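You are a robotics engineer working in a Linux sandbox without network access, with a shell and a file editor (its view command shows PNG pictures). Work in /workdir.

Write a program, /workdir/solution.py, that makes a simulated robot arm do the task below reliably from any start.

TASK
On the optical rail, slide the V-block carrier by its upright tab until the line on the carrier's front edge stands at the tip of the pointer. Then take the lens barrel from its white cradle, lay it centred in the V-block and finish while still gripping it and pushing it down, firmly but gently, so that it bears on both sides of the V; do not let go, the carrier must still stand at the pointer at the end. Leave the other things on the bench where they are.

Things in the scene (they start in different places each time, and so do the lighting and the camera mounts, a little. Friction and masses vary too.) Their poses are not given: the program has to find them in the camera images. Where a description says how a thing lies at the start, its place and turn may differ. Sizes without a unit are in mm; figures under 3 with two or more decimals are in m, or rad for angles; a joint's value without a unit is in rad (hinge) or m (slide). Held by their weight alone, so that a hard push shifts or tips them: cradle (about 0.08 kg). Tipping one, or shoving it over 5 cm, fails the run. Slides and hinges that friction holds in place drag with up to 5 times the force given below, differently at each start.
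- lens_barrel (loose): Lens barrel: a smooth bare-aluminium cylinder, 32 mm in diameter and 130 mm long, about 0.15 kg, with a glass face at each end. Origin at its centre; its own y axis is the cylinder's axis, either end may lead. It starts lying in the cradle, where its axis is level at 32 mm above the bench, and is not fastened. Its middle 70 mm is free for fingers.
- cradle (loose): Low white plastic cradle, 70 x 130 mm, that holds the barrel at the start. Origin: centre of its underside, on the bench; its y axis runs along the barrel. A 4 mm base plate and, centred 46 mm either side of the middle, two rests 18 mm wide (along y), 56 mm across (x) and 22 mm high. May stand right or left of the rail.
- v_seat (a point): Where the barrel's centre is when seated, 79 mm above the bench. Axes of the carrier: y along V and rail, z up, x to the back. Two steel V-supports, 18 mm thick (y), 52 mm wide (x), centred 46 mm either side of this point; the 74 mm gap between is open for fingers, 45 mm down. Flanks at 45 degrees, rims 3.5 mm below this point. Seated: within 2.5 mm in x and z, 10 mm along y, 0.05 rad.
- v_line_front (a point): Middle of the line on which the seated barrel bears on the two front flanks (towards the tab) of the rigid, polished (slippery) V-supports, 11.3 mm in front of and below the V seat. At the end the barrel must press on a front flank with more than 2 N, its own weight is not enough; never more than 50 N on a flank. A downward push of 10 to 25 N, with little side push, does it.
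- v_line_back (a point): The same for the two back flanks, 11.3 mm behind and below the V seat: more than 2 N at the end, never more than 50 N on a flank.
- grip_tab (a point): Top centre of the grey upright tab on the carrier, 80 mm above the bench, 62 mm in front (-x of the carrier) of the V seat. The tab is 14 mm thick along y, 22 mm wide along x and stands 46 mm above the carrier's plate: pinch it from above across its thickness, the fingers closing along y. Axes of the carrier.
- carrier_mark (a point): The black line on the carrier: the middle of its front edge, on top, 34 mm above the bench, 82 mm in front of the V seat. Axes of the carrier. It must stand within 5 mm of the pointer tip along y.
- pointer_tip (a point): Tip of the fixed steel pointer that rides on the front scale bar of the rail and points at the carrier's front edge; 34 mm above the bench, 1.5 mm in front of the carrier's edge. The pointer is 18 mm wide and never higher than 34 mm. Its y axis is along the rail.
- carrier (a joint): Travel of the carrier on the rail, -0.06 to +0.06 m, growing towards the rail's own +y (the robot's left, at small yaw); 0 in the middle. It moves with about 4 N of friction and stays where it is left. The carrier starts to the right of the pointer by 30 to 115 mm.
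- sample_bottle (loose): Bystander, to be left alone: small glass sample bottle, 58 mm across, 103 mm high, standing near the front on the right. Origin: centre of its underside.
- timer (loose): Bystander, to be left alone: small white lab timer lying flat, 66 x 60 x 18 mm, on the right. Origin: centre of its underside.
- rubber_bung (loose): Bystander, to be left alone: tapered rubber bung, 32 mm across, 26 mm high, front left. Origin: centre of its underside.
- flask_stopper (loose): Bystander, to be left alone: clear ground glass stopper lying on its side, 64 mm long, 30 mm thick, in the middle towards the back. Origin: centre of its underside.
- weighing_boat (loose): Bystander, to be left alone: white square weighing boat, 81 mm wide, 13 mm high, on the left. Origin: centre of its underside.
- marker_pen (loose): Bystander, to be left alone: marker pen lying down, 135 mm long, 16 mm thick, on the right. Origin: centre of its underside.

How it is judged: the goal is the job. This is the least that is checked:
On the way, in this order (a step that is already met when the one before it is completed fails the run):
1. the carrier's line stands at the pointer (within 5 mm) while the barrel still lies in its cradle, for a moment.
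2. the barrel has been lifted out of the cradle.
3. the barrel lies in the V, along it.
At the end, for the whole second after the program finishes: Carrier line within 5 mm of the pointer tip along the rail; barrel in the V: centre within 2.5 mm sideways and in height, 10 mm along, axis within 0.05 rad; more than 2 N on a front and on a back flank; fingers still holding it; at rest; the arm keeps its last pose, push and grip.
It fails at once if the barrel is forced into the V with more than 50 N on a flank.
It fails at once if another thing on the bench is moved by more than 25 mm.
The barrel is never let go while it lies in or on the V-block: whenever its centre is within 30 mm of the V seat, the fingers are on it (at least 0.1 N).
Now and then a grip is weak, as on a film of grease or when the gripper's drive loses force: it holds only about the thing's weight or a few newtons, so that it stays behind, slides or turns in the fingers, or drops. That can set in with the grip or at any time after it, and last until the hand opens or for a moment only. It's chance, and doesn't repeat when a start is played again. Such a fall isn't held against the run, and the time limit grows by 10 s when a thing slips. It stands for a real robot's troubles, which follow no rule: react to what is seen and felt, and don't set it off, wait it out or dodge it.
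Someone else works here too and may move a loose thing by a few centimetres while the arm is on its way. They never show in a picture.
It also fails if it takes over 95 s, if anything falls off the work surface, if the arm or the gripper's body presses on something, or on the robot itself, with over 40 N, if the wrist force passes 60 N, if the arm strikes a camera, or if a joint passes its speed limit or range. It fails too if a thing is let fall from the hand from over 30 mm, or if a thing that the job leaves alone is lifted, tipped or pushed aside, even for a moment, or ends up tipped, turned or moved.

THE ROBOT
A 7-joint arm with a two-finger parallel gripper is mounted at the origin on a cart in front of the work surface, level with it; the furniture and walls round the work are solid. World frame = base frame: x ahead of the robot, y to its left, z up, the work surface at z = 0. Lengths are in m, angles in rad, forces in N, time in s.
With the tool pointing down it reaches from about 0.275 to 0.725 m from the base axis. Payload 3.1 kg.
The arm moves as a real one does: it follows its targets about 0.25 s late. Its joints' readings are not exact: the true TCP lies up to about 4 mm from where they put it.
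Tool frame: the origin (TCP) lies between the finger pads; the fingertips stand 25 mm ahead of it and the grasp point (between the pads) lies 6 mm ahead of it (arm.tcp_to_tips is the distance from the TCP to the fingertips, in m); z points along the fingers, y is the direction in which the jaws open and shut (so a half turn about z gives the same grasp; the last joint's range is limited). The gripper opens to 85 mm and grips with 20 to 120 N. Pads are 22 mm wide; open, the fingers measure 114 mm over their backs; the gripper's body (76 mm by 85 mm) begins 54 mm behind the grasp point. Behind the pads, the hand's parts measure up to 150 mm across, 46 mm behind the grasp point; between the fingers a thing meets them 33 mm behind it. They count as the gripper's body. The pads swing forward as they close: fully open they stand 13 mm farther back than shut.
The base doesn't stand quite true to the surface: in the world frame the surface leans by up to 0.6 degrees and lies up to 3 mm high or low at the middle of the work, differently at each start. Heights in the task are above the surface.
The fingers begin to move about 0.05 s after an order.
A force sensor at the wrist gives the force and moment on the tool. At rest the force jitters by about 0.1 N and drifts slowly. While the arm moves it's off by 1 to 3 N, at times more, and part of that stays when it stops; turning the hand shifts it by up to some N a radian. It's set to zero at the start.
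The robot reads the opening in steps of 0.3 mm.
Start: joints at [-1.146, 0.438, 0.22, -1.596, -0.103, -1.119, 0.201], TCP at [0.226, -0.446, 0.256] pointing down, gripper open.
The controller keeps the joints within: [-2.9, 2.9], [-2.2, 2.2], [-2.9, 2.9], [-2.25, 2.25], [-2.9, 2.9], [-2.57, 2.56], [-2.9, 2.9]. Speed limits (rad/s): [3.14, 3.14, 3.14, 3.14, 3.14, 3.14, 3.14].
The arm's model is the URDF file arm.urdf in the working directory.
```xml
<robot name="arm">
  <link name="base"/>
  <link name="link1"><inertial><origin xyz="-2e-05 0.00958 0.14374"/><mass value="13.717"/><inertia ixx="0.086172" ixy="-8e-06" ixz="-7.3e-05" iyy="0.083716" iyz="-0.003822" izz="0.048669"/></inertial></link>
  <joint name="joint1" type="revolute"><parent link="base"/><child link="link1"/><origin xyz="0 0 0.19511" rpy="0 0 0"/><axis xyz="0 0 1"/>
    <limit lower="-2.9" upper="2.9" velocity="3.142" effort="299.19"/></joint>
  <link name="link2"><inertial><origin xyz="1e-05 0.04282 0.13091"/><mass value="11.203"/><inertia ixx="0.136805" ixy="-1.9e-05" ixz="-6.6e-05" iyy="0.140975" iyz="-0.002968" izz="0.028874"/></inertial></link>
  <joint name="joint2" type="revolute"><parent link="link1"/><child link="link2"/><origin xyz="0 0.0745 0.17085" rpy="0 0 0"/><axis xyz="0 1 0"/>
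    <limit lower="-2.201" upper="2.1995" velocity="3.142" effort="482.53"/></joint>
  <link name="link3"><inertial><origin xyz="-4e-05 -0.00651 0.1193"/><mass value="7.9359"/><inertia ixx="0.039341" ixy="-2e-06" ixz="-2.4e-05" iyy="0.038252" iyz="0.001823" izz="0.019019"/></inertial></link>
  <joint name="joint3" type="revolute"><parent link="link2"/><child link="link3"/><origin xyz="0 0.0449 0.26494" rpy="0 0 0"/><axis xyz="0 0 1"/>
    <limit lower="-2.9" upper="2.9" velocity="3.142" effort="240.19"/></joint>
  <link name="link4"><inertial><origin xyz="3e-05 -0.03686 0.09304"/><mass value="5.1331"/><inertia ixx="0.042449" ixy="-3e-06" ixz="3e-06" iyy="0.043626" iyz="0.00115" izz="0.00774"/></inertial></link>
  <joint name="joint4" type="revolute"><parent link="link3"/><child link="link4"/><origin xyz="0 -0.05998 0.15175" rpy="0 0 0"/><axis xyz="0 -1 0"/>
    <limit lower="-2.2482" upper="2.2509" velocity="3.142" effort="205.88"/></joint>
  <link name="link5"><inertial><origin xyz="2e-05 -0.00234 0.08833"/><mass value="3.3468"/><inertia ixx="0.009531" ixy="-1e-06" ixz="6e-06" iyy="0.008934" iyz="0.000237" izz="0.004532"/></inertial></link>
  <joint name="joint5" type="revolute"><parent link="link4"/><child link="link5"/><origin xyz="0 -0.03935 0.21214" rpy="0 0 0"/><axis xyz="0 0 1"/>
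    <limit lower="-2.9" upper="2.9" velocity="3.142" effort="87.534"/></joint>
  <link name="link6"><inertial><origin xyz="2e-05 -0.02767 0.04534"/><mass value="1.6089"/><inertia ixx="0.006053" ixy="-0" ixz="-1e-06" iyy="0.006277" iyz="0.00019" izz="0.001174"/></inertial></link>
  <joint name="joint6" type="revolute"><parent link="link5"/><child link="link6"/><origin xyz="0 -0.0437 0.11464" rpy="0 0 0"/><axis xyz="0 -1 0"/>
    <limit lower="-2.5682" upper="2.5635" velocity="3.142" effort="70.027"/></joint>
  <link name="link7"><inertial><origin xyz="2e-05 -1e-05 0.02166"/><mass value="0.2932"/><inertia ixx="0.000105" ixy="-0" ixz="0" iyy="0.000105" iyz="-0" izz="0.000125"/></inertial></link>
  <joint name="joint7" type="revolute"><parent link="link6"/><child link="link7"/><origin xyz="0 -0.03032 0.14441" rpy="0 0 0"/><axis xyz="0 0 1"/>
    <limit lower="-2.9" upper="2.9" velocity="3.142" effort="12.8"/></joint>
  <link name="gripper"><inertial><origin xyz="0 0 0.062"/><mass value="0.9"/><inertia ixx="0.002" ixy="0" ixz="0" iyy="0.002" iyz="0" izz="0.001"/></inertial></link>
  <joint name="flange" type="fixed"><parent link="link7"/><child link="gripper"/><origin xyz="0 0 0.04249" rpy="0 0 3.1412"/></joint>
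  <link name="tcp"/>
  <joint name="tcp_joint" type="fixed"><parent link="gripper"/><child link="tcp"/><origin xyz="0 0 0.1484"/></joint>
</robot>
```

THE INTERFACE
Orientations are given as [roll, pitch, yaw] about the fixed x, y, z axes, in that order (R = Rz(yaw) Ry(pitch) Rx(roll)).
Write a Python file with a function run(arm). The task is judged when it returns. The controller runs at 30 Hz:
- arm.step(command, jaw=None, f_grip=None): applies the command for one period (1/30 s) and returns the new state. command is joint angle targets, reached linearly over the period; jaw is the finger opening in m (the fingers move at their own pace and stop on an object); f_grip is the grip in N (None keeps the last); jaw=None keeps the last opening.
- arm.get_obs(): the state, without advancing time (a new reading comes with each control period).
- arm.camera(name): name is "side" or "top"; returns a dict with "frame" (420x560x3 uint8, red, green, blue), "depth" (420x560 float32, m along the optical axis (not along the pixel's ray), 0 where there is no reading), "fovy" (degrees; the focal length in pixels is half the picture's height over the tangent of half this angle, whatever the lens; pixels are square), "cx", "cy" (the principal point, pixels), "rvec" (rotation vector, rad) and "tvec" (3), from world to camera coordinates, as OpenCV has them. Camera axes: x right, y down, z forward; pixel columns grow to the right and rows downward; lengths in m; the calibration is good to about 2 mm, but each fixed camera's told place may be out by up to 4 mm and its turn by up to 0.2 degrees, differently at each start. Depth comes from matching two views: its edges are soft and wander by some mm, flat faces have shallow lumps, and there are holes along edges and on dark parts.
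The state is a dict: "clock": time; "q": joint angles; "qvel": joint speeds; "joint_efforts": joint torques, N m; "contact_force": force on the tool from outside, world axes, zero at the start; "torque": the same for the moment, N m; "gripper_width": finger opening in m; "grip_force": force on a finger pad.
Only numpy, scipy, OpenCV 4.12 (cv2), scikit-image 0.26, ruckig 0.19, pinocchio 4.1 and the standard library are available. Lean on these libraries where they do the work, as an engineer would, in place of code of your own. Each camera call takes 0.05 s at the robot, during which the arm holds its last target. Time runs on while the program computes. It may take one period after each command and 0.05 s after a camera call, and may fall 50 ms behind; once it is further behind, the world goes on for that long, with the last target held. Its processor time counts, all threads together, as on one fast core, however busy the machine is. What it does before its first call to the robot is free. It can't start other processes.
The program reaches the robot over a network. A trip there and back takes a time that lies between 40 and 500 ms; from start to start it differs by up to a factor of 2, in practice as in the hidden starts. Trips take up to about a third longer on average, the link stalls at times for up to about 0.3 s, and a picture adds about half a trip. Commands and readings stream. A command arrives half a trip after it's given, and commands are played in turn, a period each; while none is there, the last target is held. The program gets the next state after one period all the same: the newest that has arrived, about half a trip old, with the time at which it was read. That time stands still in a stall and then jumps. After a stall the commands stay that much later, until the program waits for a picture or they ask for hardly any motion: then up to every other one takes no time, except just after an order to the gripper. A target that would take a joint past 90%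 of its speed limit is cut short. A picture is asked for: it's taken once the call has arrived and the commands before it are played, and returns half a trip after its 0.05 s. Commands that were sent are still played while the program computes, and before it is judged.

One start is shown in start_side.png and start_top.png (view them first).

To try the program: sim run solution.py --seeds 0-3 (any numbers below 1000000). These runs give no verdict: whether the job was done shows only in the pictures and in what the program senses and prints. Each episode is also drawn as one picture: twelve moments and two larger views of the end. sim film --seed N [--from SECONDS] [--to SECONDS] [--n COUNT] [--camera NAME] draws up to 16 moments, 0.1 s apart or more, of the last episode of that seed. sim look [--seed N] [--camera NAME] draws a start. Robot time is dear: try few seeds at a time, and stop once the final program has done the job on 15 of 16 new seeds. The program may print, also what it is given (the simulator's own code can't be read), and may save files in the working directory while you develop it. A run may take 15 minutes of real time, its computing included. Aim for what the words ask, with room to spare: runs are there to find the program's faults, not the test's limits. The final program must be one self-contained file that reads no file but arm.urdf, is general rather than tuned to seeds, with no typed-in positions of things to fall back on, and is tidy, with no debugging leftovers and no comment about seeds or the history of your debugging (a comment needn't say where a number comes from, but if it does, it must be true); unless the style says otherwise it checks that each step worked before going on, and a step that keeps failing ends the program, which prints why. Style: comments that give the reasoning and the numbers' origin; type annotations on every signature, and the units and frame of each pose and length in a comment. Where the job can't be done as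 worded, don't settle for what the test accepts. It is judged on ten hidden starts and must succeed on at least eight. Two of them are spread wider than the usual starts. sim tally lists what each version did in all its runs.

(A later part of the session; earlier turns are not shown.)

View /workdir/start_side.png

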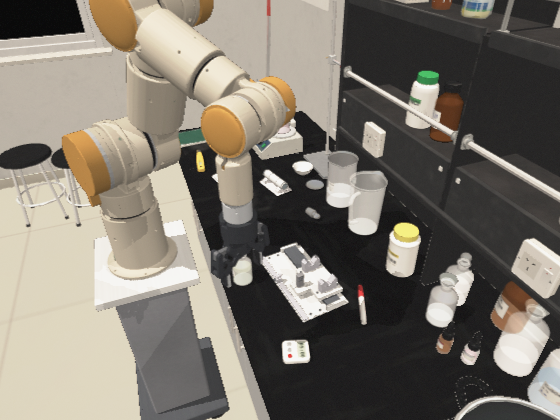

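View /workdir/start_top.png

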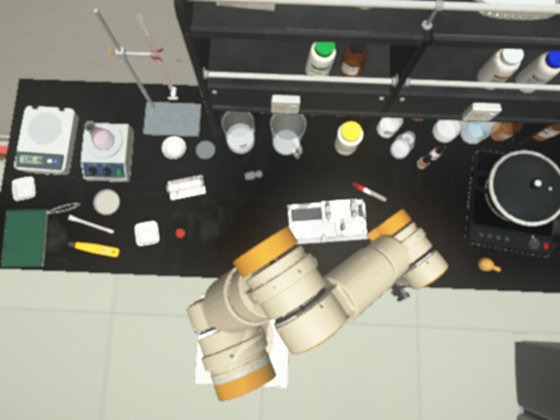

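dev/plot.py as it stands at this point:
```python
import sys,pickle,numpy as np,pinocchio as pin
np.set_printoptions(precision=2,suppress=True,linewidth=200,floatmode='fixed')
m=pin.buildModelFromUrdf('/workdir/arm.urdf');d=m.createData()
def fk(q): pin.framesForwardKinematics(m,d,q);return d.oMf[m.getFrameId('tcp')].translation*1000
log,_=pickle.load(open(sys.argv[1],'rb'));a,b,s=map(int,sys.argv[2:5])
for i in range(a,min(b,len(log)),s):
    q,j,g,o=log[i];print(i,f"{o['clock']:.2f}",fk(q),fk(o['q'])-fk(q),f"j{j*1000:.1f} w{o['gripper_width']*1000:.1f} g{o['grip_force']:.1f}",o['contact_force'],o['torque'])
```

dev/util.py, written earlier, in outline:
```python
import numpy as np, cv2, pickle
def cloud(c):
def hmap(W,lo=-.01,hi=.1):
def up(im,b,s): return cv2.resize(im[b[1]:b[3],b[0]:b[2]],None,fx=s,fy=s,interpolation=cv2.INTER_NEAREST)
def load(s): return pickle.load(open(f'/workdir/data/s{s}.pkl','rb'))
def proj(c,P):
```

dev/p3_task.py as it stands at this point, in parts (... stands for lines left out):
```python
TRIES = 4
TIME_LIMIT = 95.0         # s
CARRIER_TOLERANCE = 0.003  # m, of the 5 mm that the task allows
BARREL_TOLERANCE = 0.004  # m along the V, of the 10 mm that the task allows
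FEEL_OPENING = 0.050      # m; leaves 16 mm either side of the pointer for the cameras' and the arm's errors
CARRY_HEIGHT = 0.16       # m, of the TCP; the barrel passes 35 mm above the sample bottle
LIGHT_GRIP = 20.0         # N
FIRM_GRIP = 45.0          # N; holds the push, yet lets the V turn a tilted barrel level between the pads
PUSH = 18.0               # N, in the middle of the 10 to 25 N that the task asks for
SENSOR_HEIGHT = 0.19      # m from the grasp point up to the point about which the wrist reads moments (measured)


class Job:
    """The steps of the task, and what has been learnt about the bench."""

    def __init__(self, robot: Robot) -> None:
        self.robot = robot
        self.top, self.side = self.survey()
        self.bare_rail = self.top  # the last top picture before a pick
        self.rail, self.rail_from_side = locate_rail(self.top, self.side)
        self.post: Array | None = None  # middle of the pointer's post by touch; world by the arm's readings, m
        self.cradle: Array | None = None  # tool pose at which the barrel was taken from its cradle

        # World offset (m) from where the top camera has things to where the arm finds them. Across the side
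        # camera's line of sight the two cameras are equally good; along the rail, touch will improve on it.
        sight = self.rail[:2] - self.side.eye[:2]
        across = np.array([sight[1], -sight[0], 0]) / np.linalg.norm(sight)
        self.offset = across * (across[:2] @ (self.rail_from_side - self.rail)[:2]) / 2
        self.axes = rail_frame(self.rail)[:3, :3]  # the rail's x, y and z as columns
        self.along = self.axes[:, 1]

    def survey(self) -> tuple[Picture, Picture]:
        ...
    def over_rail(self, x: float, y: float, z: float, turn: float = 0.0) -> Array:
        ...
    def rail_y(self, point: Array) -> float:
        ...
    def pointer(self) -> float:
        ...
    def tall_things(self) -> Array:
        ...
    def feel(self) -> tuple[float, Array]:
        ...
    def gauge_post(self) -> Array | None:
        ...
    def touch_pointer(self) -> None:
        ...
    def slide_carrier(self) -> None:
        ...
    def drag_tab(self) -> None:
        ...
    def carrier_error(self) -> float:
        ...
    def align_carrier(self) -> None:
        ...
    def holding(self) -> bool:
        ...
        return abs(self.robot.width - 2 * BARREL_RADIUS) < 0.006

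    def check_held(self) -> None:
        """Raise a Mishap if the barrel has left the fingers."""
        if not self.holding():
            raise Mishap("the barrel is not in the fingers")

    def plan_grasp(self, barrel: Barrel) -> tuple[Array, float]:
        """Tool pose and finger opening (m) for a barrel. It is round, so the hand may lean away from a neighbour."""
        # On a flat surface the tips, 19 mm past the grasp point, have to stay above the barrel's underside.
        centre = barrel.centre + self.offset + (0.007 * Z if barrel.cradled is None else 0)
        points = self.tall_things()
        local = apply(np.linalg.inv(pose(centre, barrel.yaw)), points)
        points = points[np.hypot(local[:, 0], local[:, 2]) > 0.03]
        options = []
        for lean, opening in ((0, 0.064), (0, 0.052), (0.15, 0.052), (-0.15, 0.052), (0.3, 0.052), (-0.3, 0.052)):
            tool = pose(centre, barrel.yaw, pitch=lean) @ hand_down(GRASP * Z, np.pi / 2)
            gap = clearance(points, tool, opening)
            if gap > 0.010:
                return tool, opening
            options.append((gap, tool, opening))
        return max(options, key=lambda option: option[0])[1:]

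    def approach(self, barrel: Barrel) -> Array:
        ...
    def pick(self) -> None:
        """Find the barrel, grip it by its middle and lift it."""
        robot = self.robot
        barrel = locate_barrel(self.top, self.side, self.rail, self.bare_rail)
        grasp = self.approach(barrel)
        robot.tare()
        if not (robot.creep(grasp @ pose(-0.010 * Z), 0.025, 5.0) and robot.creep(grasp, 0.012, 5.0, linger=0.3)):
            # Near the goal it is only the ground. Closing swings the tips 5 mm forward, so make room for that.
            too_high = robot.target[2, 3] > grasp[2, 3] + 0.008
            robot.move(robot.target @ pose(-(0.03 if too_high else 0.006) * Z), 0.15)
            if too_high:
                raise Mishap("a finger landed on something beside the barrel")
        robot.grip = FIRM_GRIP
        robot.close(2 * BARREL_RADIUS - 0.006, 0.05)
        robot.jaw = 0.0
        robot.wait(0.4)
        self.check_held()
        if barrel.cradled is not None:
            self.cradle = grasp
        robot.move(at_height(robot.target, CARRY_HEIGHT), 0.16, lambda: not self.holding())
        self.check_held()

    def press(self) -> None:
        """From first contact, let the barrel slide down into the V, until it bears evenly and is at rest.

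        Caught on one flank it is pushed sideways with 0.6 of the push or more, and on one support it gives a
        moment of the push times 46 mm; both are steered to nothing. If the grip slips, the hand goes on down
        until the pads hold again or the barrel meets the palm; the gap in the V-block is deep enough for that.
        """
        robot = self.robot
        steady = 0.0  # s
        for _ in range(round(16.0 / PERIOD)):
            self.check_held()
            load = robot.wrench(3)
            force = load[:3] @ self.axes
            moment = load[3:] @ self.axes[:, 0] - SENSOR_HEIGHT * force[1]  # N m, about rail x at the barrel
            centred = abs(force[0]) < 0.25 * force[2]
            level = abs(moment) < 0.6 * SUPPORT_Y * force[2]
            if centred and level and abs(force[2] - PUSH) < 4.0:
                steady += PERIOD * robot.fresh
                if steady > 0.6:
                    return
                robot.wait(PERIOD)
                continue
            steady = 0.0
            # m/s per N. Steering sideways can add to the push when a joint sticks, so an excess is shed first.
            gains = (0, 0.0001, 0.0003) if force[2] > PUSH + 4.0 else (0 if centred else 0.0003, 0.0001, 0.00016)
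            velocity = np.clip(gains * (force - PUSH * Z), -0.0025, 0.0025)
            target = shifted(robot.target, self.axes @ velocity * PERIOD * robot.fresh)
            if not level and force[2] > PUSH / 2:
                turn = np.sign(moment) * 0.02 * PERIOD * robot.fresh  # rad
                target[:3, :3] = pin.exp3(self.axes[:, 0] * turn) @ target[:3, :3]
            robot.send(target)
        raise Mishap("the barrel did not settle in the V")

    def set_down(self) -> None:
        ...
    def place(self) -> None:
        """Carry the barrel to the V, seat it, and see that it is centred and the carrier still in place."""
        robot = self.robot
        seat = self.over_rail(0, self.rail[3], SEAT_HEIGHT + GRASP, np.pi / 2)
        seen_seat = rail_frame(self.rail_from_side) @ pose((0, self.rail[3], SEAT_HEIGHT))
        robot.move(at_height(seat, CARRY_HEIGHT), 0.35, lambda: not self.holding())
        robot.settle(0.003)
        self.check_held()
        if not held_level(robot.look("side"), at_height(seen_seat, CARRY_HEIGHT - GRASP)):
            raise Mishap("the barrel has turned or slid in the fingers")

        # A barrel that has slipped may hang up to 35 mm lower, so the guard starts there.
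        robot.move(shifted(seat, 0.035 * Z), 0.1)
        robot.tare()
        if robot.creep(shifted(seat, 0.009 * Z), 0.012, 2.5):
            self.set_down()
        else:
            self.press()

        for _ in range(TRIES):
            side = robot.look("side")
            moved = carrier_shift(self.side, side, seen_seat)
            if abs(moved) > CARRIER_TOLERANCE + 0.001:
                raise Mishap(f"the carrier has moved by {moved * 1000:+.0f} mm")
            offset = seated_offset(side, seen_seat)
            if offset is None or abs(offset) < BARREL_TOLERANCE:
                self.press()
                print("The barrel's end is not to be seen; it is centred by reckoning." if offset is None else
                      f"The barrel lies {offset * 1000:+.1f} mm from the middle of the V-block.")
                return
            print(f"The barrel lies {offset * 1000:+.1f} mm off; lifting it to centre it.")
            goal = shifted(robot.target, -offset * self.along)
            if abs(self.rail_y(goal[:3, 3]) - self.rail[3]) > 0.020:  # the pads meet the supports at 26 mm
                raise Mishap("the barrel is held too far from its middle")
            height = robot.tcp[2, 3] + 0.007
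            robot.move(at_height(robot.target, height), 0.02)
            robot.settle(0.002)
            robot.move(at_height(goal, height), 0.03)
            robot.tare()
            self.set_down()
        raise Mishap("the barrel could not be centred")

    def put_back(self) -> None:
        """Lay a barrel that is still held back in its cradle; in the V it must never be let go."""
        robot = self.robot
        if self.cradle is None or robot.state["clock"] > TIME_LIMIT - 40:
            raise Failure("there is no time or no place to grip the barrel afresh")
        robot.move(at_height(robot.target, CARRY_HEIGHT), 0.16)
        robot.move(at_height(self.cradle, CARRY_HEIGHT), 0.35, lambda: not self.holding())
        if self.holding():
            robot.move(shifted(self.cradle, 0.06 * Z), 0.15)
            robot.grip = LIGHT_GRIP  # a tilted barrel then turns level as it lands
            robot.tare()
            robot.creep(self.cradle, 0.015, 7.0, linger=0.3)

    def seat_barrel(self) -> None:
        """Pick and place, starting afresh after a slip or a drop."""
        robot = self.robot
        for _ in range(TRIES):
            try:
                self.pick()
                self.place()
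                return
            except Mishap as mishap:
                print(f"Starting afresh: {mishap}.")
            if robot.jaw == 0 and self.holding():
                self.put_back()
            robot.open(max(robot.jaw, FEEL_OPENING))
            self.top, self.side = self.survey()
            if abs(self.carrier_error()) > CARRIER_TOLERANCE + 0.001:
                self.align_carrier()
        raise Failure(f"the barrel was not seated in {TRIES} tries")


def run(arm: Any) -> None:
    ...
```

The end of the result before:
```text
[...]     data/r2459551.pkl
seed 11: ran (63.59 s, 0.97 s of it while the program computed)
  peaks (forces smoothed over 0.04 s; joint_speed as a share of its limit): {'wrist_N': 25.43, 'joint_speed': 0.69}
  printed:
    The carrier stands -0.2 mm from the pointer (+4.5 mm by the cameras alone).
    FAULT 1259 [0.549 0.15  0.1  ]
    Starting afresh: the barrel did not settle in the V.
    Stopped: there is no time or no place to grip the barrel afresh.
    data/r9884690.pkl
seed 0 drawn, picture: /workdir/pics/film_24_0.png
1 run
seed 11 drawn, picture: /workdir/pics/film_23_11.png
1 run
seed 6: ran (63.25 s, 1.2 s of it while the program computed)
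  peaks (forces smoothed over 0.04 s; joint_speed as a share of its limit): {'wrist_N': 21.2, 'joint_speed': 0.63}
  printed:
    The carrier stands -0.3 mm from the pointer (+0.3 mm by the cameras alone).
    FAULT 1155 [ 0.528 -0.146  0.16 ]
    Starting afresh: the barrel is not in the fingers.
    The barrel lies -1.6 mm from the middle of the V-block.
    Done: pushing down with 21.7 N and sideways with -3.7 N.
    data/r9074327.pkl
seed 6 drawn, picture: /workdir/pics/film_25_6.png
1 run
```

```bash
cd /workdir; python dev/plot.py data/r9884690.pkl 1290 1900 12; cd dev; python -c "
from util import *
T=[]
for f in ('r2459551','r9074327'):
    log,pics=pickle.load(open(f'../data/{f}.pkl','rb'));k=[i for i,p in enumerate(pics) if p[0]=='top'][-1]
    T+=[np.hstack([up(pics[k][2]['frame'][...,::-1],(130,130,400,260),3),up(pics[k+1][2]['frame'][...,::-1],(190,160,390,290),3)])]
cv2.imwrite('/tmp/a.png',np.vstack(T))"
```

View /tmp/a.png

View /workdir/pics/film_25_6.png

```text
1290 45.06 [548.99 150.03  91.60] [-0.01  0.05  1.61] j31.8 w31.9 g3.8 [ 1.54  3.28 -1.43] [ 0.01  0.02 -0.01]
1302 45.45 [548.99 150.03  89.20] [ 0.03 -0.07  2.17] j31.8 w31.9 g3.8 [ 1.29  3.21 -0.82] [ 0.02 -0.00 -0.02]
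1314 45.86 [548.99 150.03  86.80] [ 0.08 -0.30  2.15] j31.8 w31.9 g3.8 [ 1.56  3.40 -1.29] [ 0.00  0.02 -0.01]
1326 46.25 [549.69 149.72  87.46] [ 0.18 -0.01 -0.15] j31.8 w31.9 g4.0 [3.55 2.51 2.20] [-0.12 -0.39 -0.02]
1338 46.65 [550.12 149.63  86.52] [-0.03  0.04  0.15] j31.8 w31.9 g4.1 [5.87 2.28 1.86] [-0.19 -0.84 -0.02]
1350 47.04 [550.75 149.52  85.60] [-0.56  0.05  0.52] j31.8 w31.9 g4.3 [7.87 2.15 2.99] [-0.16 -1.31 -0.01]
1362 47.39 [551.54 149.36  84.72] [-1.01  0.18  0.60] j31.8 w31.9 g4.4 [8.06 1.05 3.18] [-0.39 -1.33 -0.03]
1374 47.85 [552.23 149.20  83.91] [-1.24  0.29  0.26] j31.8 w31.9 g4.3 [7.23 2.19 2.75] [-0.22 -1.13 -0.00]
1386 48.26 [552.90 149.07  83.02] [-1.47  0.34  0.15] j31.8 w31.9 g4.3 [6.65 2.21 2.63] [-0.22 -1.05 -0.01]
1398 48.65 [553.51 148.95  82.12] [-1.69  0.39  0.11] j31.8 w31.9 g4.4 [6.80 2.13 2.93] [-0.22 -1.01 -0.00]
1410 49.05 [554.12 148.83  81.24] [-1.88  0.41  0.07] j31.8 w31.9 g4.3 [5.35 2.96 2.53] [-0.05 -0.70 -0.01]
1422 49.46 [554.28 148.81  80.29] [-1.43  0.13  0.35] j31.8 w31.9 g4.3 [-2.02  4.38  4.28] [ 0.18  0.68 -0.02]
1434 49.86 [553.71 148.96  79.52] [-0.87 -0.14  0.51] j31.8 w31.9 g4.4 [-3.33  5.40  4.81] [ 0.39  0.95 -0.04]
1446 50.25 [553.12 149.13  78.73] [-0.28 -0.37  1.11] j31.8 w31.9 g4.4 [-3.08  5.61  4.12] [ 0.44  0.93 -0.05]
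1458 50.66 [552.51 149.31  77.93] [ 0.33 -0.64  1.66] j31.8 w31.9 g4.5 [-4.55  5.33  4.14] [ 0.38  1.20 -0.03]
1470 51.06 [551.79 149.48  77.13] [ 1.00 -0.88  1.90] j31.8 w31.9 g4.5 [-3.39  5.01  4.91] [ 0.31  0.98 -0.03]
1482 51.45 [551.25 149.60  76.38] [ 1.49 -1.05  1.35] j31.8 w31.9 g4.4 [-0.90  3.73  4.61] [0.08 0.43 0.00]
1494 51.86 [551.18 149.62  75.61] [ 1.47 -1.13  0.93] j31.8 w31.9 g4.5 [4.56 3.01 4.46] [-0.02 -0.62  0.02]
1506 52.26 [551.68 149.55  74.82] [ 0.90 -1.17  0.97] j31.8 w31.9 g4.8 [7.70 2.41 4.44] [-0.15 -1.17  0.01]
1518 52.65 [552.44 149.44  74.01] [ 0.09 -1.22  0.64] j31.8 w31.9 g4.9 [9.17 2.80 3.53] [-0.17 -1.41  0.02]
1530 53.05 [553.37 149.29  73.16] [-1.28 -1.36  0.07] j31.8 w31.9 g5.0 [9.72 2.29 3.51] [-0.21 -1.58 -0.00]
1542 53.46 [554.31 149.12  72.32] [-2.25 -1.35 -0.44] j31.8 w31.9 g5.0 [8.29 1.48 3.56] [-0.35 -1.31 -0.01]
1554 53.86 [554.70 149.03  71.90] [-2.25 -1.26 -1.00] j31.8 w31.9 g4.9 [7.11 0.98 3.62] [-0.48 -1.06 -0.02]
1566 54.25 [555.30 148.86  71.10] [-2.78 -0.95 -0.52] j31.8 w31.9 g4.8 [4.47 1.12 4.86] [-0.44 -0.56 -0.01]
1578 54.65 [555.03 148.85  70.29] [-2.14  0.03 -0.54] j31.8 w31.9 g5.0 [-5.43  3.18  3.90] [ 0.02  1.29 -0.00]
1590 55.04 [554.24 148.96  69.50] [-1.40 -0.06  0.02] j31.8 w31.9 g5.0 [-4.95  3.47  4.98] [0.06 1.24 0.01]
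1602 55.45 [553.46 149.07  68.74] [-0.62 -0.17  0.77] j31.8 w31.9 g5.0 [-4.87  3.45  5.05] [ 0.06  1.25 -0.01]
1614 55.85 [552.67 149.18  67.97] [ 0.19 -0.14  1.04] j31.8 w31.9 g5.0 [-4.60  3.85  5.26] [ 0.14  1.15 -0.01]
1626 56.26 [552.05 149.29  67.24] [ 0.81 -0.20  1.20] j31.8 w31.9 g4.9 [-2.77  3.79  5.43] [ 0.13  0.82 -0.02]
1638 56.66 [551.60 149.38  66.50] [ 1.25 -0.29  1.46] j31.8 w31.9 g4.9 [-1.50  4.01  5.23] [ 0.11  0.58 -0.01]
1650 57.04 [551.26 149.45  65.78] [ 1.59 -0.35  1.82] j31.8 w31.9 g4.9 [-0.82  3.64  5.53] [0.10 0.47 0.00]
1662 57.45 [551.06 149.49  65.05] [ 1.76 -0.45  1.44] j31.8 w31.9 g4.9 [1.89 3.48 5.37] [ 0.00 -0.07 -0.02]
1674 57.84 [551.29 149.43  64.32] [ 1.53 -0.25  1.49] j31.8 w31.9 g4.9 [4.45 2.21 5.65] [-0.23 -0.54 -0.02]
1686 58.25 [551.73 149.34  63.57] [ 1.01 -0.10  1.05] j31.8 w31.9 g3.9 [7.98 2.61 2.74] [-0.19 -1.17 -0.00]
1698 58.65 [552.25 149.26  62.59] [-0.78 -0.08  0.52] j31.8 w31.9 g1.6 [5.01 2.67 0.87] [-0.08 -0.59 -0.01]
1710 59.05 [552.60 149.21  61.59] [-1.73 -0.35  0.27] j31.8 w31.9 g1.3 [4.02 2.87 0.50] [-0.04 -0.46 -0.02]
1722 59.44 [552.81 149.17  60.59] [-1.21  0.08  0.46] j31.8 w31.9 g0.3 [ 2.04  3.13 -0.09] [-0.03 -0.07 -0.02]
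1734 59.85 [552.83 149.17  59.59] [-0.34  0.32  0.79] j31.8 w31.9 g0.0 [1.33 3.32 0.40] [-0.01  0.02 -0.03]
1746 60.26 [552.83 149.17  58.59] [-0.08  0.38  0.85] j31.8 w31.9 g0.0 [1.46 3.17 0.21] [-0.01  0.02 -0.01]
1758 60.65 [552.83 149.18  57.59] [0.13 0.46 0.96] j31.8 w31.9 g0.0 [1.54 3.55 0.45] [ 0.01  0.02 -0.01]
1770 61.05 [552.83 149.19  56.59] [0.33 0.53 1.05] j31.8 w31.9 g0.0 [1.69 3.33 0.46] [-0.00  0.02 -0.01]
1782 61.45 [552.83 149.20  55.61] [0.50 0.56 1.37] j31.8 w31.9 g2.2 [-0.20  3.65  4.92] [ 0.03  0.29 -0.02]
1794 61.85 [552.42 149.28  55.15] [1.03 0.47 1.72] j31.8 w31.9 g7.4 [-4.00  4.15 15.48] [ 0.08  0.95 -0.04]
```

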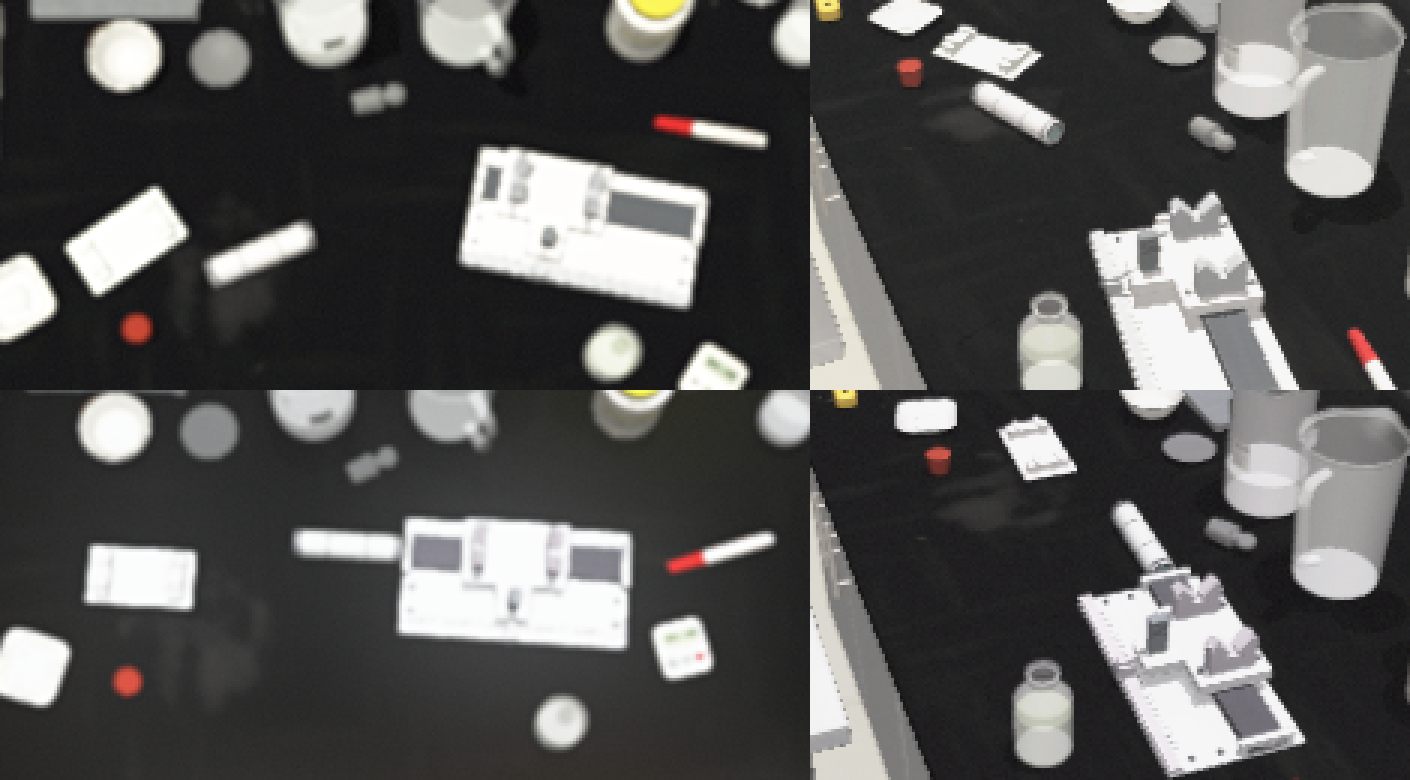

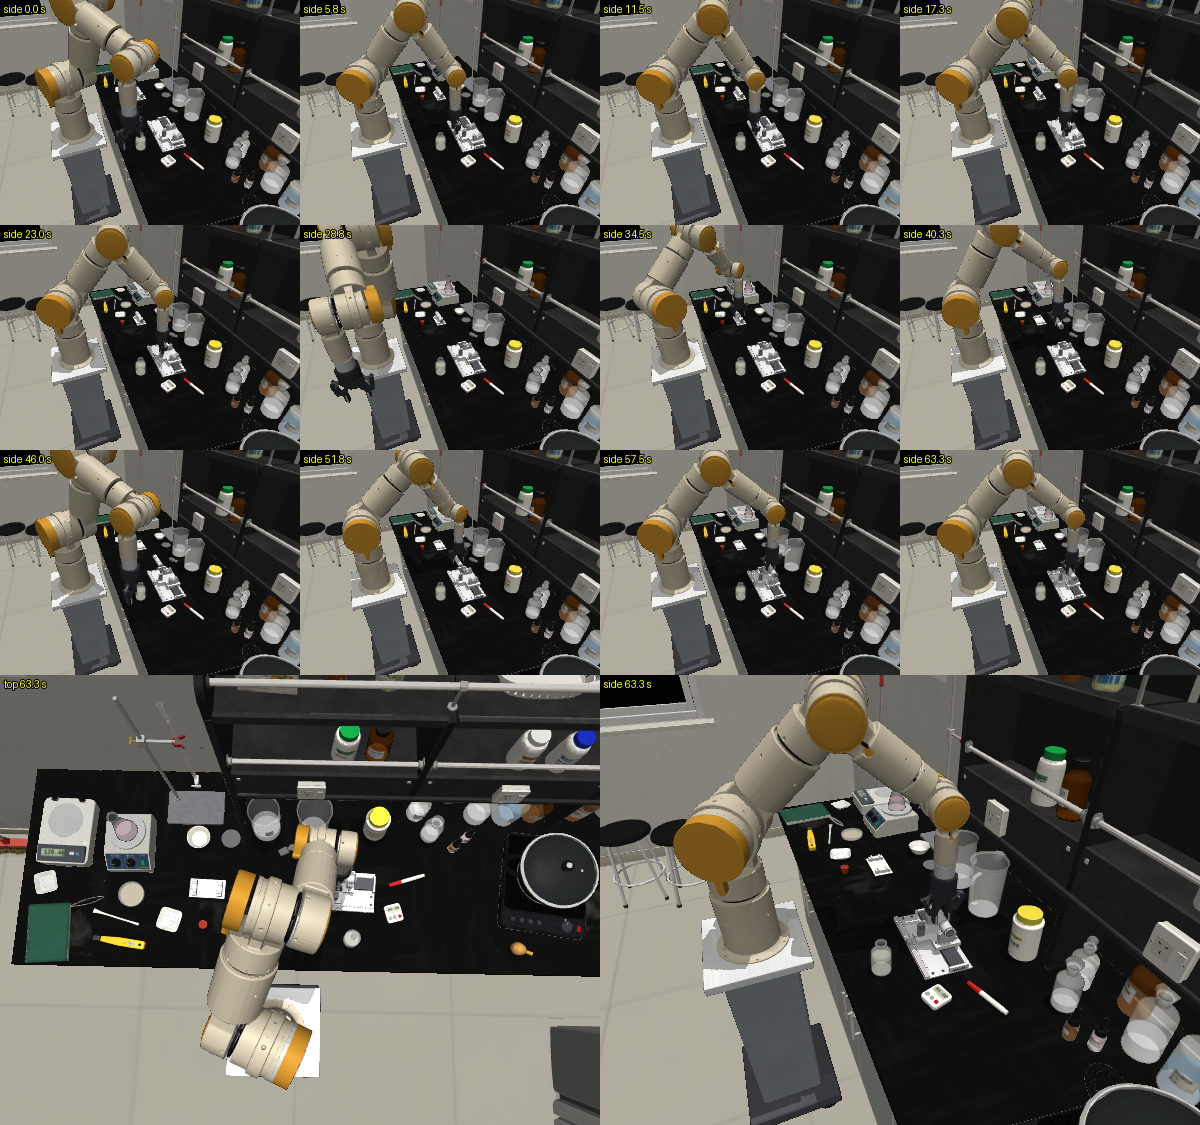

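```bash
cd /workdir/dev; python - <<'E'
s=open('p3_task.py').read()
s=s.replace('''        moment of the push times 46 mm; both are steered to nothing. If the grip slips, the hand goes on down
        until the pads hold again or the barrel meets the palm; the gap in the V-block is deep enough for that.
        """
        robot = self.robot
        steady = 0.0  # s
''','''        moment of the push times 46 mm; both are steered to nothing.
        """
        robot = self.robot
        start = robot.tcp[:3, 3]
        steady = 0.0  # s
''')
s=s.replace('''            if centred and level and abs(force[2] - PUSH) < 4.0:''','''
            # Down a 45 degree flank the hand goes as far sideways as down. More than that, with the barrel on
            # both supports, is the pads sliding over it: grip harder, and give up before it runs off their ends.
            gone = (robot.tcp[:3, 3] - start) @ self.axes
            slip = -gone[2] - abs(gone[0])  # m
            if slip > 0.004 and level:
                robot.grip = HARD_GRIP
            if slip > 0.007 and robot.tcp[2, 3] < SEAT_HEIGHT + GRASP - 0.006:
                raise Mishap("the grip does not hold the push")

            if centred and level and abs(force[2] - PUSH) < 4.0:''')
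s=s.replace('''PUSH = 18.0 ''','''HARD_GRIP = 100.0         # N, once the pads have slipped
PUSH = 18.0 ''')
s=s.replace('''    def plan_grasp(''','''    def check_grip(self) -> None:
        """Raise a Mishap unless the barrel is in the fingers and they press on it about as hard as ordered."""
        self.check_held()
        if self.robot.state["grip_force"] < FIRM_GRIP / 3:
            raise Mishap("the grip is weak")

    def plan_grasp(''')
s=s.replace('''        robot.wait(0.4)
        self.check_held()
        if barrel.cradled''','''        robot.wait(0.5)
        self.check_grip()
        self.lifted = True
        if barrel.cradled''')
s=s.replace('''        robot.settle(0.003)
        self.check_held()''','''        robot.settle(0.003)
        self.check_grip()''')
s=s.replace('''
        # World offset (m) from''','''        self.lifted = False  # whether the barrel has been taken up since the hand last opened

        # World offset (m) from''')
s=s.replace('''            if robot.jaw == 0 and self.holding():
                self.put_back()
''','''            if self.lifted and self.holding():
                self.put_back()
            self.lifted = False
''')
s=s.replace('''TIME_LIMIT - 40:''','''TIME_LIMIT - 30:  # a fresh pick and place takes 30 s''')
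s=s.replace('''            robot.move(shifted(self.cradle, 0.06 * Z), 0.15)
            robot.grip = LIGHT_GRIP  # a tilted barrel then turns level as it lands
            robot.tare()
            robot.creep(self.cradle, 0.015, 7.0, linger=0.3)''','''            robot.move(shifted(self.cradle, 0.04 * Z), 0.15)
            robot.grip = LIGHT_GRIP  # a tilted barrel then turns level as it lands
            robot.tare()
            robot.creep(shifted(self.cradle, -0.007 * Z), 0.015, 5.0, linger=0.3)  # it may have slid up the pads''')
open('p3_task.py','w').write(s)
E
cat p1_vision.py p2_robot.py p3_task.py > sol.py
for m in behind bench rail weakV; do (cat sol.py rec.py; echo "MODE='$m';RAILD=.46"; cat fault.py) > f_$m.py; done; cd ..; sim run dev/f_weakV.py --seeds 12 ; sim run dev/f_behind.py --seeds 13 ; sim run dev/f_rail.py --seeds 6;
```

```text
seed 12: ran (84.6 s, 1.44 s of it while the program computed)
  peaks (forces smoothed over 0.04 s; joint_speed as a share of its limit): {'wrist_N': 18.77, 'joint_speed': 0.59}
  printed:
    The carrier stands -0.4 mm from the pointer (+0.5 mm by the cameras alone).
    FAULT 1257 [0.482 0.274 0.1  ]
    Starting afresh: the grip does not hold the push.
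    The barrel lies -2.3 mm from the middle of the V-block.
    Done: pushing down with 19.6 N and sideways with -3.0 N.
    data/r3298859.pkl
seed 12 drawn, picture: /workdir/pics/film_26_12.png
1 run
seed 13: ran (75.62 s, 1.87 s of it while the program computed)
  peaks (forces smoothed over 0.04 s; joint_speed as a share of its limit): {'wrist_N': 23.22, 'joint_speed': 0.5}
  printed:
    The carrier stands +0.6 mm from the pointer (+1.3 mm by the cameras alone).
    FAULT 1055 [ 0.525 -0.222  0.038]
    Starting afresh: the grip is weak.
    Starting afresh: the grip is weak.
    The barrel lies +0.3 mm from the middle of the V-block.
    Done: pushing down with 14.9 N and sideways with -3.1 N.
    data/r4761040.pkl
seed 13 drawn, picture: /workdir/pics/film_27_13.png
1 run
seed 6: ran (64.9 s, 1.24 s of it while the program computed)
  peaks (forces smoothed over 0.04 s; joint_speed as a share of its limit): {'wrist_N': 15.43, 'joint_speed': 0.68}
  printed:
    The carrier stands -0.2 mm from the pointer (+0.3 mm by the cameras alone).
    FAULT 1170 [ 0.532 -0.199  0.16 ]
    Starting afresh: the barrel is not in the fingers.
    The barrel lies -2.2 mm from the middle of the V-block.
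    Done: pushing down with 16.0 N and sideways with -3.7 N.
    data/r495198.pkl
seed 6 drawn, picture: /workdir/pics/film_28_6.png
1 run
```

```bash
cd /workdir; python dev/plot.py data/r4761040.pkl 1045 1100 3;  python dev/plot.py data/r4761040.pkl 1370 1480 4; python dev/plot.py data/r3298859.pkl 1290 1800 12; cd dev; python -c "
from util import *
T=[]
for f in ('r495198','r3298859'):
    log,pics=pickle.load(open(f'../data/{f}.pkl','rb'));k=[i for i,p in enumerate(pics) if p[0]=='top'][-1]
    T+=[np.hstack([up(pics[k][2]['frame'][...,::-1],(120,130,390,260),3),up(pics[k+1][2]['frame'][...,::-1],(190,160,390,290),3)])]
cv2.imwrite('/tmp/a.png',np.vstack(T))"
```

View /tmp/a.png

```text
1045 36.58 [ 524.70 -222.08   38.00] [-0.09 -0.19  0.07] j40.7 w46.8 g0.0 [ 4.17 -3.05 -0.39] [0.02 0.00 0.15]
1048 36.68 [ 524.70 -222.08   38.00] [-0.11 -0.21  0.05] j35.7 w42.0 g0.0 [ 4.30 -2.80 -0.07] [-0.00  0.02  0.16]
1051 36.78 [ 524.70 -222.08   38.00] [-0.10 -0.17  0.04] j30.7 w37.0 g0.0 [ 4.31 -3.15 -0.18] [-0.01  0.00  0.15]
1054 36.88 [ 524.70 -222.08   38.00] [-0.05 -0.24  0.04] j26.0 w31.9 g1.0 [ 5.66 -3.54 -0.30] [-0.00 -0.03  0.16]
1057 36.99 [ 524.70 -222.08   38.00] [-0.04 -0.25  0.18] j36.0 w30.9 g44.7 [ 3.40 -2.22  4.68] [0.16 0.17 0.18]
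1060 37.08 [ 524.70 -222.08   38.00] [-0.22 -0.10 -0.10] j36.0 w35.9 g0.0 [ 3.93 -2.97 -0.34] [0.00 0.02 0.15]
1063 37.18 [ 524.70 -222.08   38.00] [-0.04 -0.23  0.11] j36.0 w35.9 g0.0 [ 4.07 -3.25  0.12] [ 0.02 -0.00  0.15]
1066 37.28 [ 524.70 -222.08   38.00] [-0.12 -0.18  0.03] j36.0 w35.9 g0.0 [ 4.06 -2.87  0.02] [ 0.00 -0.00  0.17]
1069 37.39 [ 524.70 -222.08   38.00] [-0.16 -0.17 -0.01] j36.0 w35.9 g0.0 [ 4.08 -2.97 -0.23] [0.01 0.02 0.16]
1072 37.48 [ 524.70 -222.08   38.00] [-0.07 -0.21  0.08] j50.0 w35.9 g0.0 [ 4.13 -3.11 -0.12] [ 0.01 -0.00  0.15]
1075 37.58 [ 524.70 -222.08   38.00] [-0.14 -0.18  0.01] j50.0 w45.5 g0.0 [ 4.14 -2.94  0.04] [-0.00  0.01  0.16]
1078 37.69 [ 524.70 -222.08   38.27] [-0.12 -0.19 -0.24] j50.0 w50.0 g0.0 [ 4.14 -2.95 -0.02] [0.01 0.01 0.14]
1081 37.78 [ 524.70 -222.08   41.74] [-0.10 -0.20 -3.69] j50.0 w50.0 g0.0 [ 4.00 -3.07 -0.04] [0.01 0.00 0.14]
1084 37.88 [ 524.70 -222.08   51.40] [ -0.12  -0.18 -13.38] j50.0 w50.0 g0.0 [ 3.86 -2.99  0.11] [0.02 0.01 0.15]
1087 37.99 [ 524.70 -222.08   68.19] [ -0.11  -0.19 -30.15] j50.0 w50.0 g0.0 [ 4.35 -2.94 -0.21] [-0.00  0.00  0.15]
1090 38.08 [ 524.70 -222.08   91.42] [ -2.59   0.17 -51.23] j50.0 w50.0 g0.0 [ 2.95 -3.22 -1.34] [0.02 0.05 0.16]
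1093 38.18 [ 524.70 -222.08  119.21] [ -4.22   0.75 -68.02] j50.0 w50.0 g0.0 [ 3.45 -3.23 -1.62] [0.04 0.04 0.16]
1096 38.28 [ 524.70 -222.08  148.95] [ -2.70  -0.35 -79.18] j50.0 w50.0 g0.0 [ 4.18 -3.36 -0.94] [-0.00 -0.02  0.15]
1099 38.38 [ 524.70 -222.08  177.71] [ -2.15  -1.11 -85.61] j50.0 w50.0 g0.0 [ 4.58 -3.17 -1.45] [ 0.02 -0.01  0.16]
1370 48.33 [ 524.62 -222.57   38.00] [-0.09 -0.18  0.05] j34.0 w40.2 g0.0 [ 4.18 -3.33  0.23] [-0.00  0.02  0.16]
1374 48.47 [ 524.62 -222.57   38.00] [-0.10 -0.17  0.03] j27.3 w33.0 g0.0 [ 4.01 -3.43 -0.07] [-0.01 -0.00  0.16]
1378 48.59 [ 524.62 -222.57   38.00] [-0.00 -0.25  0.19] j0.0 w30.9 g44.8 [ 3.62 -2.29  5.70] [0.17 0.16 0.15]
1382 48.73 [ 524.62 -222.57   38.00] [ 0.02 -0.27  0.18] j0.0 w30.9 g35.2 [ 4.35 -3.45  0.05] [-0.01 -0.02  0.18]
1386 48.86 [ 524.62 -222.57   38.00] [-0.08 -0.20  0.04] j0.0 w31.4 g14.1 [ 4.36 -3.30  0.49] [-0.01  0.00  0.16]
1390 48.99 [ 524.62 -222.57   38.00] [-0.08 -0.20  0.05] j0.0 w31.4 g14.0 [ 4.26 -3.40 -0.32] [-0.02 -0.01  0.16]
1394 49.13 [ 524.62 -222.57   38.00] [-0.10 -0.19  0.04] j50.0 w33.0 g0.0 [ 3.93 -2.88  0.04] [-0.00  0.00  0.15]
1398 49.26 [ 524.62 -222.57   38.00] [-0.10 -0.19  0.05] j50.0 w49.5 g0.0 [ 4.07 -3.42  0.23] [-0.01  0.01  0.17]
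1402 49.40 [ 524.62 -222.57   40.00] [-0.10 -0.18 -1.96] j50.0 w50.0 g0.0 [ 4.25 -3.45  0.07] [-0.01 -0.01  0.16]
1406 49.52 [ 524.62 -222.57   51.40] [ -0.11  -0.19 -13.37] j50.0 w50.0 g0.0 [ 4.15 -3.23  0.22] [0.00 0.01 0.16]
1410 49.66 [ 524.62 -222.57   75.29] [ -0.28  -0.15 -37.20] j50.0 w50.0 g0.0 [ 4.93 -3.39 -0.84] [-0.01 -0.06  0.17]
1414 49.79 [ 524.62 -222.57  109.59] [ -3.88   0.58 -62.93] j50.0 w50.0 g0.0 [ 4.29 -2.77 -0.76] [ 0.01 -0.00  0.14]
1418 49.92 [ 524.62 -222.57  148.95] [ -2.77  -0.32 -79.24] j50.0 w50.0 g0.0 [ 4.74 -3.65  0.33] [-0.02 -0.01  0.14]
1422 50.05 [ 524.62 -222.57  186.58] [ -2.18  -1.21 -88.37] j50.0 w50.0 g0.0 [ 6.65 -3.70 -1.30] [0.02 0.01 0.15]
1426 50.19 [ 524.62 -222.57  216.19] [ -1.81  -2.30 -79.83] j50.0 w50.0 g0.0 [ 4.33 -2.55 -0.66] [ 0.02 -0.01  0.17]
1430 50.32 [ 524.62 -222.57  233.81] [ -1.44  -3.16 -63.32] j50.0 w50.0 g0.0 [ 5.57 -3.27  1.14] [0.01 0.01 0.16]
1434 50.46 [ 524.62 -222.57  239.73] [ -1.41  -3.77 -36.62] j50.0 w50.0 g0.0 [ 4.03 -4.42  1.00] [-0.01  0.01  0.16]
1438 50.59 [ 524.40 -222.96  240.01] [ -1.51  -3.60 -16.36] j50.0 w50.0 g0.0 [ 3.29 -2.93  0.37] [-0.01  0.00  0.16]
1442 50.73 [ 519.49 -231.90  240.27] [ 3.23  5.71 -6.66] j50.0 w50.0 g0.0 [ 4.10 -3.23  0.92] [-0.03  0.01  0.16]
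1446 50.86 [ 502.87 -259.59  241.09] [19.80 34.32 -4.11] j50.0 w50.0 g0.0 [ 4.18 -3.19 -0.24] [ 0.00 -0.01  0.16]
1450 50.99 [ 468.70 -307.24  242.54] [51.91 78.03 -3.56] j50.0 w50.0 g0.0 [ 4.20 -1.46 -1.18] [ 0.17 -0.06  0.16]
1454 51.13 [ 412.58 -367.47  244.50] [ 93.91 110.27  -2.16] j50.0 w50.0 g0.0 [ 5.03 -0.73 -0.95] [ 0.09 -0.09  0.14]
1458 51.26 [ 334.39 -427.46  246.72] [142.66 130.89  -3.33] j50.0 w50.0 g0.0 [ 3.55 -2.28 -1.91] [ 0.08 -0.09  0.16]
1462 51.39 [ 240.78 -474.31  248.92] [187.81 121.91  -3.67] j50.0 w50.0 g0.0 [ 5.79 -2.40 -0.35] [ 0.02 -0.10  0.12]
1466 51.52 [ 144.24 -500.86  250.86] [214.67  89.30  -3.42] j50.0 w50.0 g0.0 [ 1.22 -1.14  1.32] [-0.05 -0.08  0.08]
1470 51.66 [  58.53 -508.34  252.39] [213.82  46.61  -2.67] j50.0 w50.0 g0.0 [ 0.78 -3.00  1.50] [-0.10 -0.03  0.05]
1474 51.79 [  -6.32 -504.27  253.45] [185.48  10.02  -1.61] j50.0 w50.0 g0.0 [-0.29 -3.18  1.69] [-0.11  0.04  0.01]
1478 51.92 [ -46.38 -497.44  254.08] [138.67 -10.34  -0.45] j50.0 w50.0 g0.0 [-0.42 -0.48 -1.28] [-0.07  0.11 -0.00]
1290 44.75 [482.19 273.66  90.40] [-0.02  0.12  1.78] j31.8 w31.9 g4.1 [ 2.36 -0.13 -0.97] [ 0.02  0.13 -0.06]
1302 45.15 [482.19 273.66  88.00] [-0.04  0.14  1.73] j31.8 w31.9 g4.1 [ 2.40 -0.33 -0.72] [ 0.02  0.15 -0.04]
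1314 45.55 [482.19 273.66  85.60] [-0.06  0.18  1.73] j31.8 w31.9 g4.1 [ 2.50 -0.02 -0.88] [ 0.02  0.14 -0.04]
1326 45.95 [482.19 273.66  83.40] [-0.02  0.02  1.55] j31.8 w31.9 g4.1 [ 2.21 -0.34 -0.78] [ 0.02  0.15 -0.06]
1338 46.35 [482.19 273.66  81.00] [ 0.19 -0.03  1.85] j31.8 w31.9 g4.1 [ 2.66 -0.51  1.03] [ 0.00  0.11 -0.01]
1350 46.75 [482.48 273.61  82.04] [ 0.06  0.05 -0.26] j31.8 w31.9 g4.5 [1.14 1.27 3.90] [ 0.33  0.39 -0.01]
1362 47.09 [482.31 273.68  81.20] [ 0.23 -0.03  0.59] j31.8 w31.9 g4.5 [1.14 1.35 3.95] [0.30 0.37 0.01]
1374 47.55 [482.21 273.73  80.57] [ 0.29 -0.27  0.68] j31.8 w31.9 g4.5 [2.38 0.66 4.69] [ 0.22  0.11 -0.02]
1386 47.95 [482.22 273.77  79.77] [ 0.25 -0.52  0.84] j31.8 w31.9 g4.6 [2.15 0.47 4.76] [0.13 0.13 0.00]
1398 48.35 [482.22 273.78  79.04] [ 0.24 -0.57  0.59] j31.8 w31.9 g4.6 [ 2.46 -0.15  4.66] [ 0.02  0.10 -0.01]
1410 48.75 [482.22 273.78  78.24] [ 0.25 -0.53  0.59] j31.8 w31.9 g4.7 [ 2.60 -0.47  5.02] [-0.01  0.09 -0.01]
1422 49.15 [482.22 273.78  77.53] [ 0.25 -0.50  0.54] j31.8 w31.9 g4.7 [2.49 0.00 4.81] [ 0.01  0.10 -0.01]
1434 49.42 [482.22 273.78  76.87] [ 0.25 -0.48  0.75] j31.8 w31.9 g4.8 [ 3.13 -0.39  5.16] [-0.03  0.04 -0.02]
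1446 49.95 [482.22 273.78  76.15] [ 0.25 -0.46  0.59] j31.8 w31.9 g4.8 [ 2.73 -0.40  4.99] [ 0.01  0.09 -0.01]
1458 50.35 [482.22 273.78  75.36] [ 0.25 -0.45  0.62] j31.8 w31.9 g4.8 [3.04 0.06 4.77] [-0.01  0.03 -0.01]
1470 50.75 [482.22 273.78  77.92] [ 0.25 -0.45 -2.74] j31.8 w31.9 g4.9 [ 3.04 -0.56  4.84] [-0.04 -0.02 -0.01]
1482 51.15 [482.22 273.78 127.96] [ -4.32  -2.48 -43.32] j31.8 w31.9 g4.5 [ 2.38 -0.57 -2.08] [ 0.01  0.20 -0.03]
1494 51.55 [482.22 273.78 159.97] [  0.33   0.10 -18.62] j31.8 w31.9 g4.5 [ 1.82 -0.11 -0.03] [ 0.03  0.14 -0.05]
1506 51.95 [483.91 260.54 160.00] [-2.18 13.01 -1.55] j31.8 w31.9 g4.5 [ 2.01 -0.39 -1.26] [ 0.01  0.15 -0.03]
1518 52.35 [493.50 185.36 160.00] [-7.85 59.07  0.17] j31.8 w31.9 g4.5 [ 2.14  0.32 -1.07] [ 0.06  0.16 -0.04]
1530 52.75 [509.83  57.40 160.00] [-10.89  94.56   0.72] j31.8 w31.9 g4.5 [ 3.56 -0.31 -0.11] [ 0.04  0.14 -0.05]
1542 53.15 [525.83 -67.95 160.00] [-11.15  89.66   1.03] j31.8 w31.9 g4.5 [ 2.68 -0.44 -2.79] [-0.03  0.21 -0.04]
1554 53.55 [ 534.68 -137.33  160.00] [-5.25 48.49  2.73] j31.8 w31.9 g4.5 [ 1.18 -1.24 -1.01] [-0.05  0.14 -0.03]
1566 53.95 [ 535.98 -147.53  159.80] [-0.73  7.47  1.42] j31.8 w31.9 g4.5 [ 2.60 -0.26 -1.18] [-0.04  0.12 -0.03]
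1578 54.35 [ 535.98 -147.53  126.39] [ 0.57  0.69 29.16] j31.8 w31.9 g4.5 [ 1.89 -0.62 -1.16] [ 0.01  0.18 -0.04]
1590 54.75 [ 535.98 -147.53   80.66] [ 0.23  0.15 29.09] j31.8 w31.9 g4.5 [ 2.39 -1.64 -2.16] [-0.01  0.14 -0.03]
1602 55.15 [ 535.98 -147.53   78.00] [0.23 0.29 2.63] j31.8 w31.9 g4.5 [ 2.25 -0.02 -1.16] [ 0.00  0.14 -0.04]
1614 55.55 [ 535.98 -147.53   78.00] [0.32 0.30 0.29] j31.8 w31.9 g4.5 [ 2.55  0.02 -1.13] [ 0.01  0.13 -0.03]
1626 55.95 [ 535.98 -147.53   72.50] [ 0.07 -0.09  4.02] j31.8 w31.9 g4.5 [ 2.57 -0.12 -1.22] [-0.01  0.15 -0.04]
1638 56.35 [ 535.98 -147.53   66.50] [0.01 0.06 4.31] j31.8 w31.9 g4.5 [ 2.24 -0.06 -1.08] [-0.01  0.12 -0.05]
1650 56.75 [ 535.98 -147.53   60.50] [-0.05 -0.24  4.36] j31.8 w31.9 g4.5 [ 2.16 -0.26 -0.73] [ 0.01  0.14 -0.04]
1662 57.15 [ 535.98 -147.53   54.50] [-0.02 -0.13  4.36] j31.8 w31.9 g4.5 [ 2.25  0.74 -0.46] [-0.00  0.13 -0.04]
1674 57.54 [ 535.98 -147.53   48.50] [ 0.01 -0.04  4.49] j31.8 w31.9 g4.5 [ 2.45 -0.12 -0.84] [ 0.00  0.13 -0.04]
1686 57.95 [ 535.98 -147.53   42.50] [0.04 0.07 4.36] j31.8 w31.9 g4.5 [ 2.12 -0.09 -1.05] [ 0.00  0.14 -0.02]
1698 58.35 [ 535.98 -147.53   36.50] [0.07 0.18 4.36] j31.8 w31.9 g4.5 [ 2.30  0.12 -0.93] [-0.00  0.12 -0.04]
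1710 58.75 [ 535.98 -147.53   31.00] [-0.04 -0.20  3.86] j31.8 w31.9 g4.5 [ 2.06  0.18 -1.03] [-0.00  0.13 -0.04]
1722 59.15 [ 535.98 -147.71   32.21] [ 0.13 -0.14 -0.16] j50.0 w34.3 g0.3 [ 2.20 -0.24  1.85] [-0.04  0.23 -0.03]
1734 59.55 [ 535.98 -147.71   49.73] [  0.17  -0.06 -18.01] j50.0 w50.0 g0.0 [2.12 0.28 0.35] [-0.01  0.15 -0.04]
1746 59.95 [ 535.98 -147.71  151.03] [ -2.06  -0.85 -77.31] j50.0 w50.0 g0.0 [ 2.78  0.75 -0.39] [-0.02  0.13 -0.02]
1758 60.35 [ 535.98 -147.71  234.07] [ -0.86  -3.04 -55.37] j50.0 w50.0 g0.0 [2.50 0.44 1.78] [-0.01  0.13 -0.04]
1770 60.75 [ 533.00 -155.93  240.15] [ 1.67  4.99 -5.54] j50.0 w50.0 g0.0 [ 2.41  0.42 -0.18] [-0.02  0.13 -0.05]
1782 61.15 [ 462.08 -287.87  242.61] [ 63.09 107.43  -1.06] j50.0 w50.0 g0.0 [ 3.86  1.04 -1.09] [ 0.10  0.05 -0.05]
1794 61.55 [ 232.89 -466.89  246.96] [180.78 120.96  -1.82] j50.0 w50.0 g0.0 [ 2.71 -1.55 -1.79] [ 0.03 -0.03 -0.05]
```

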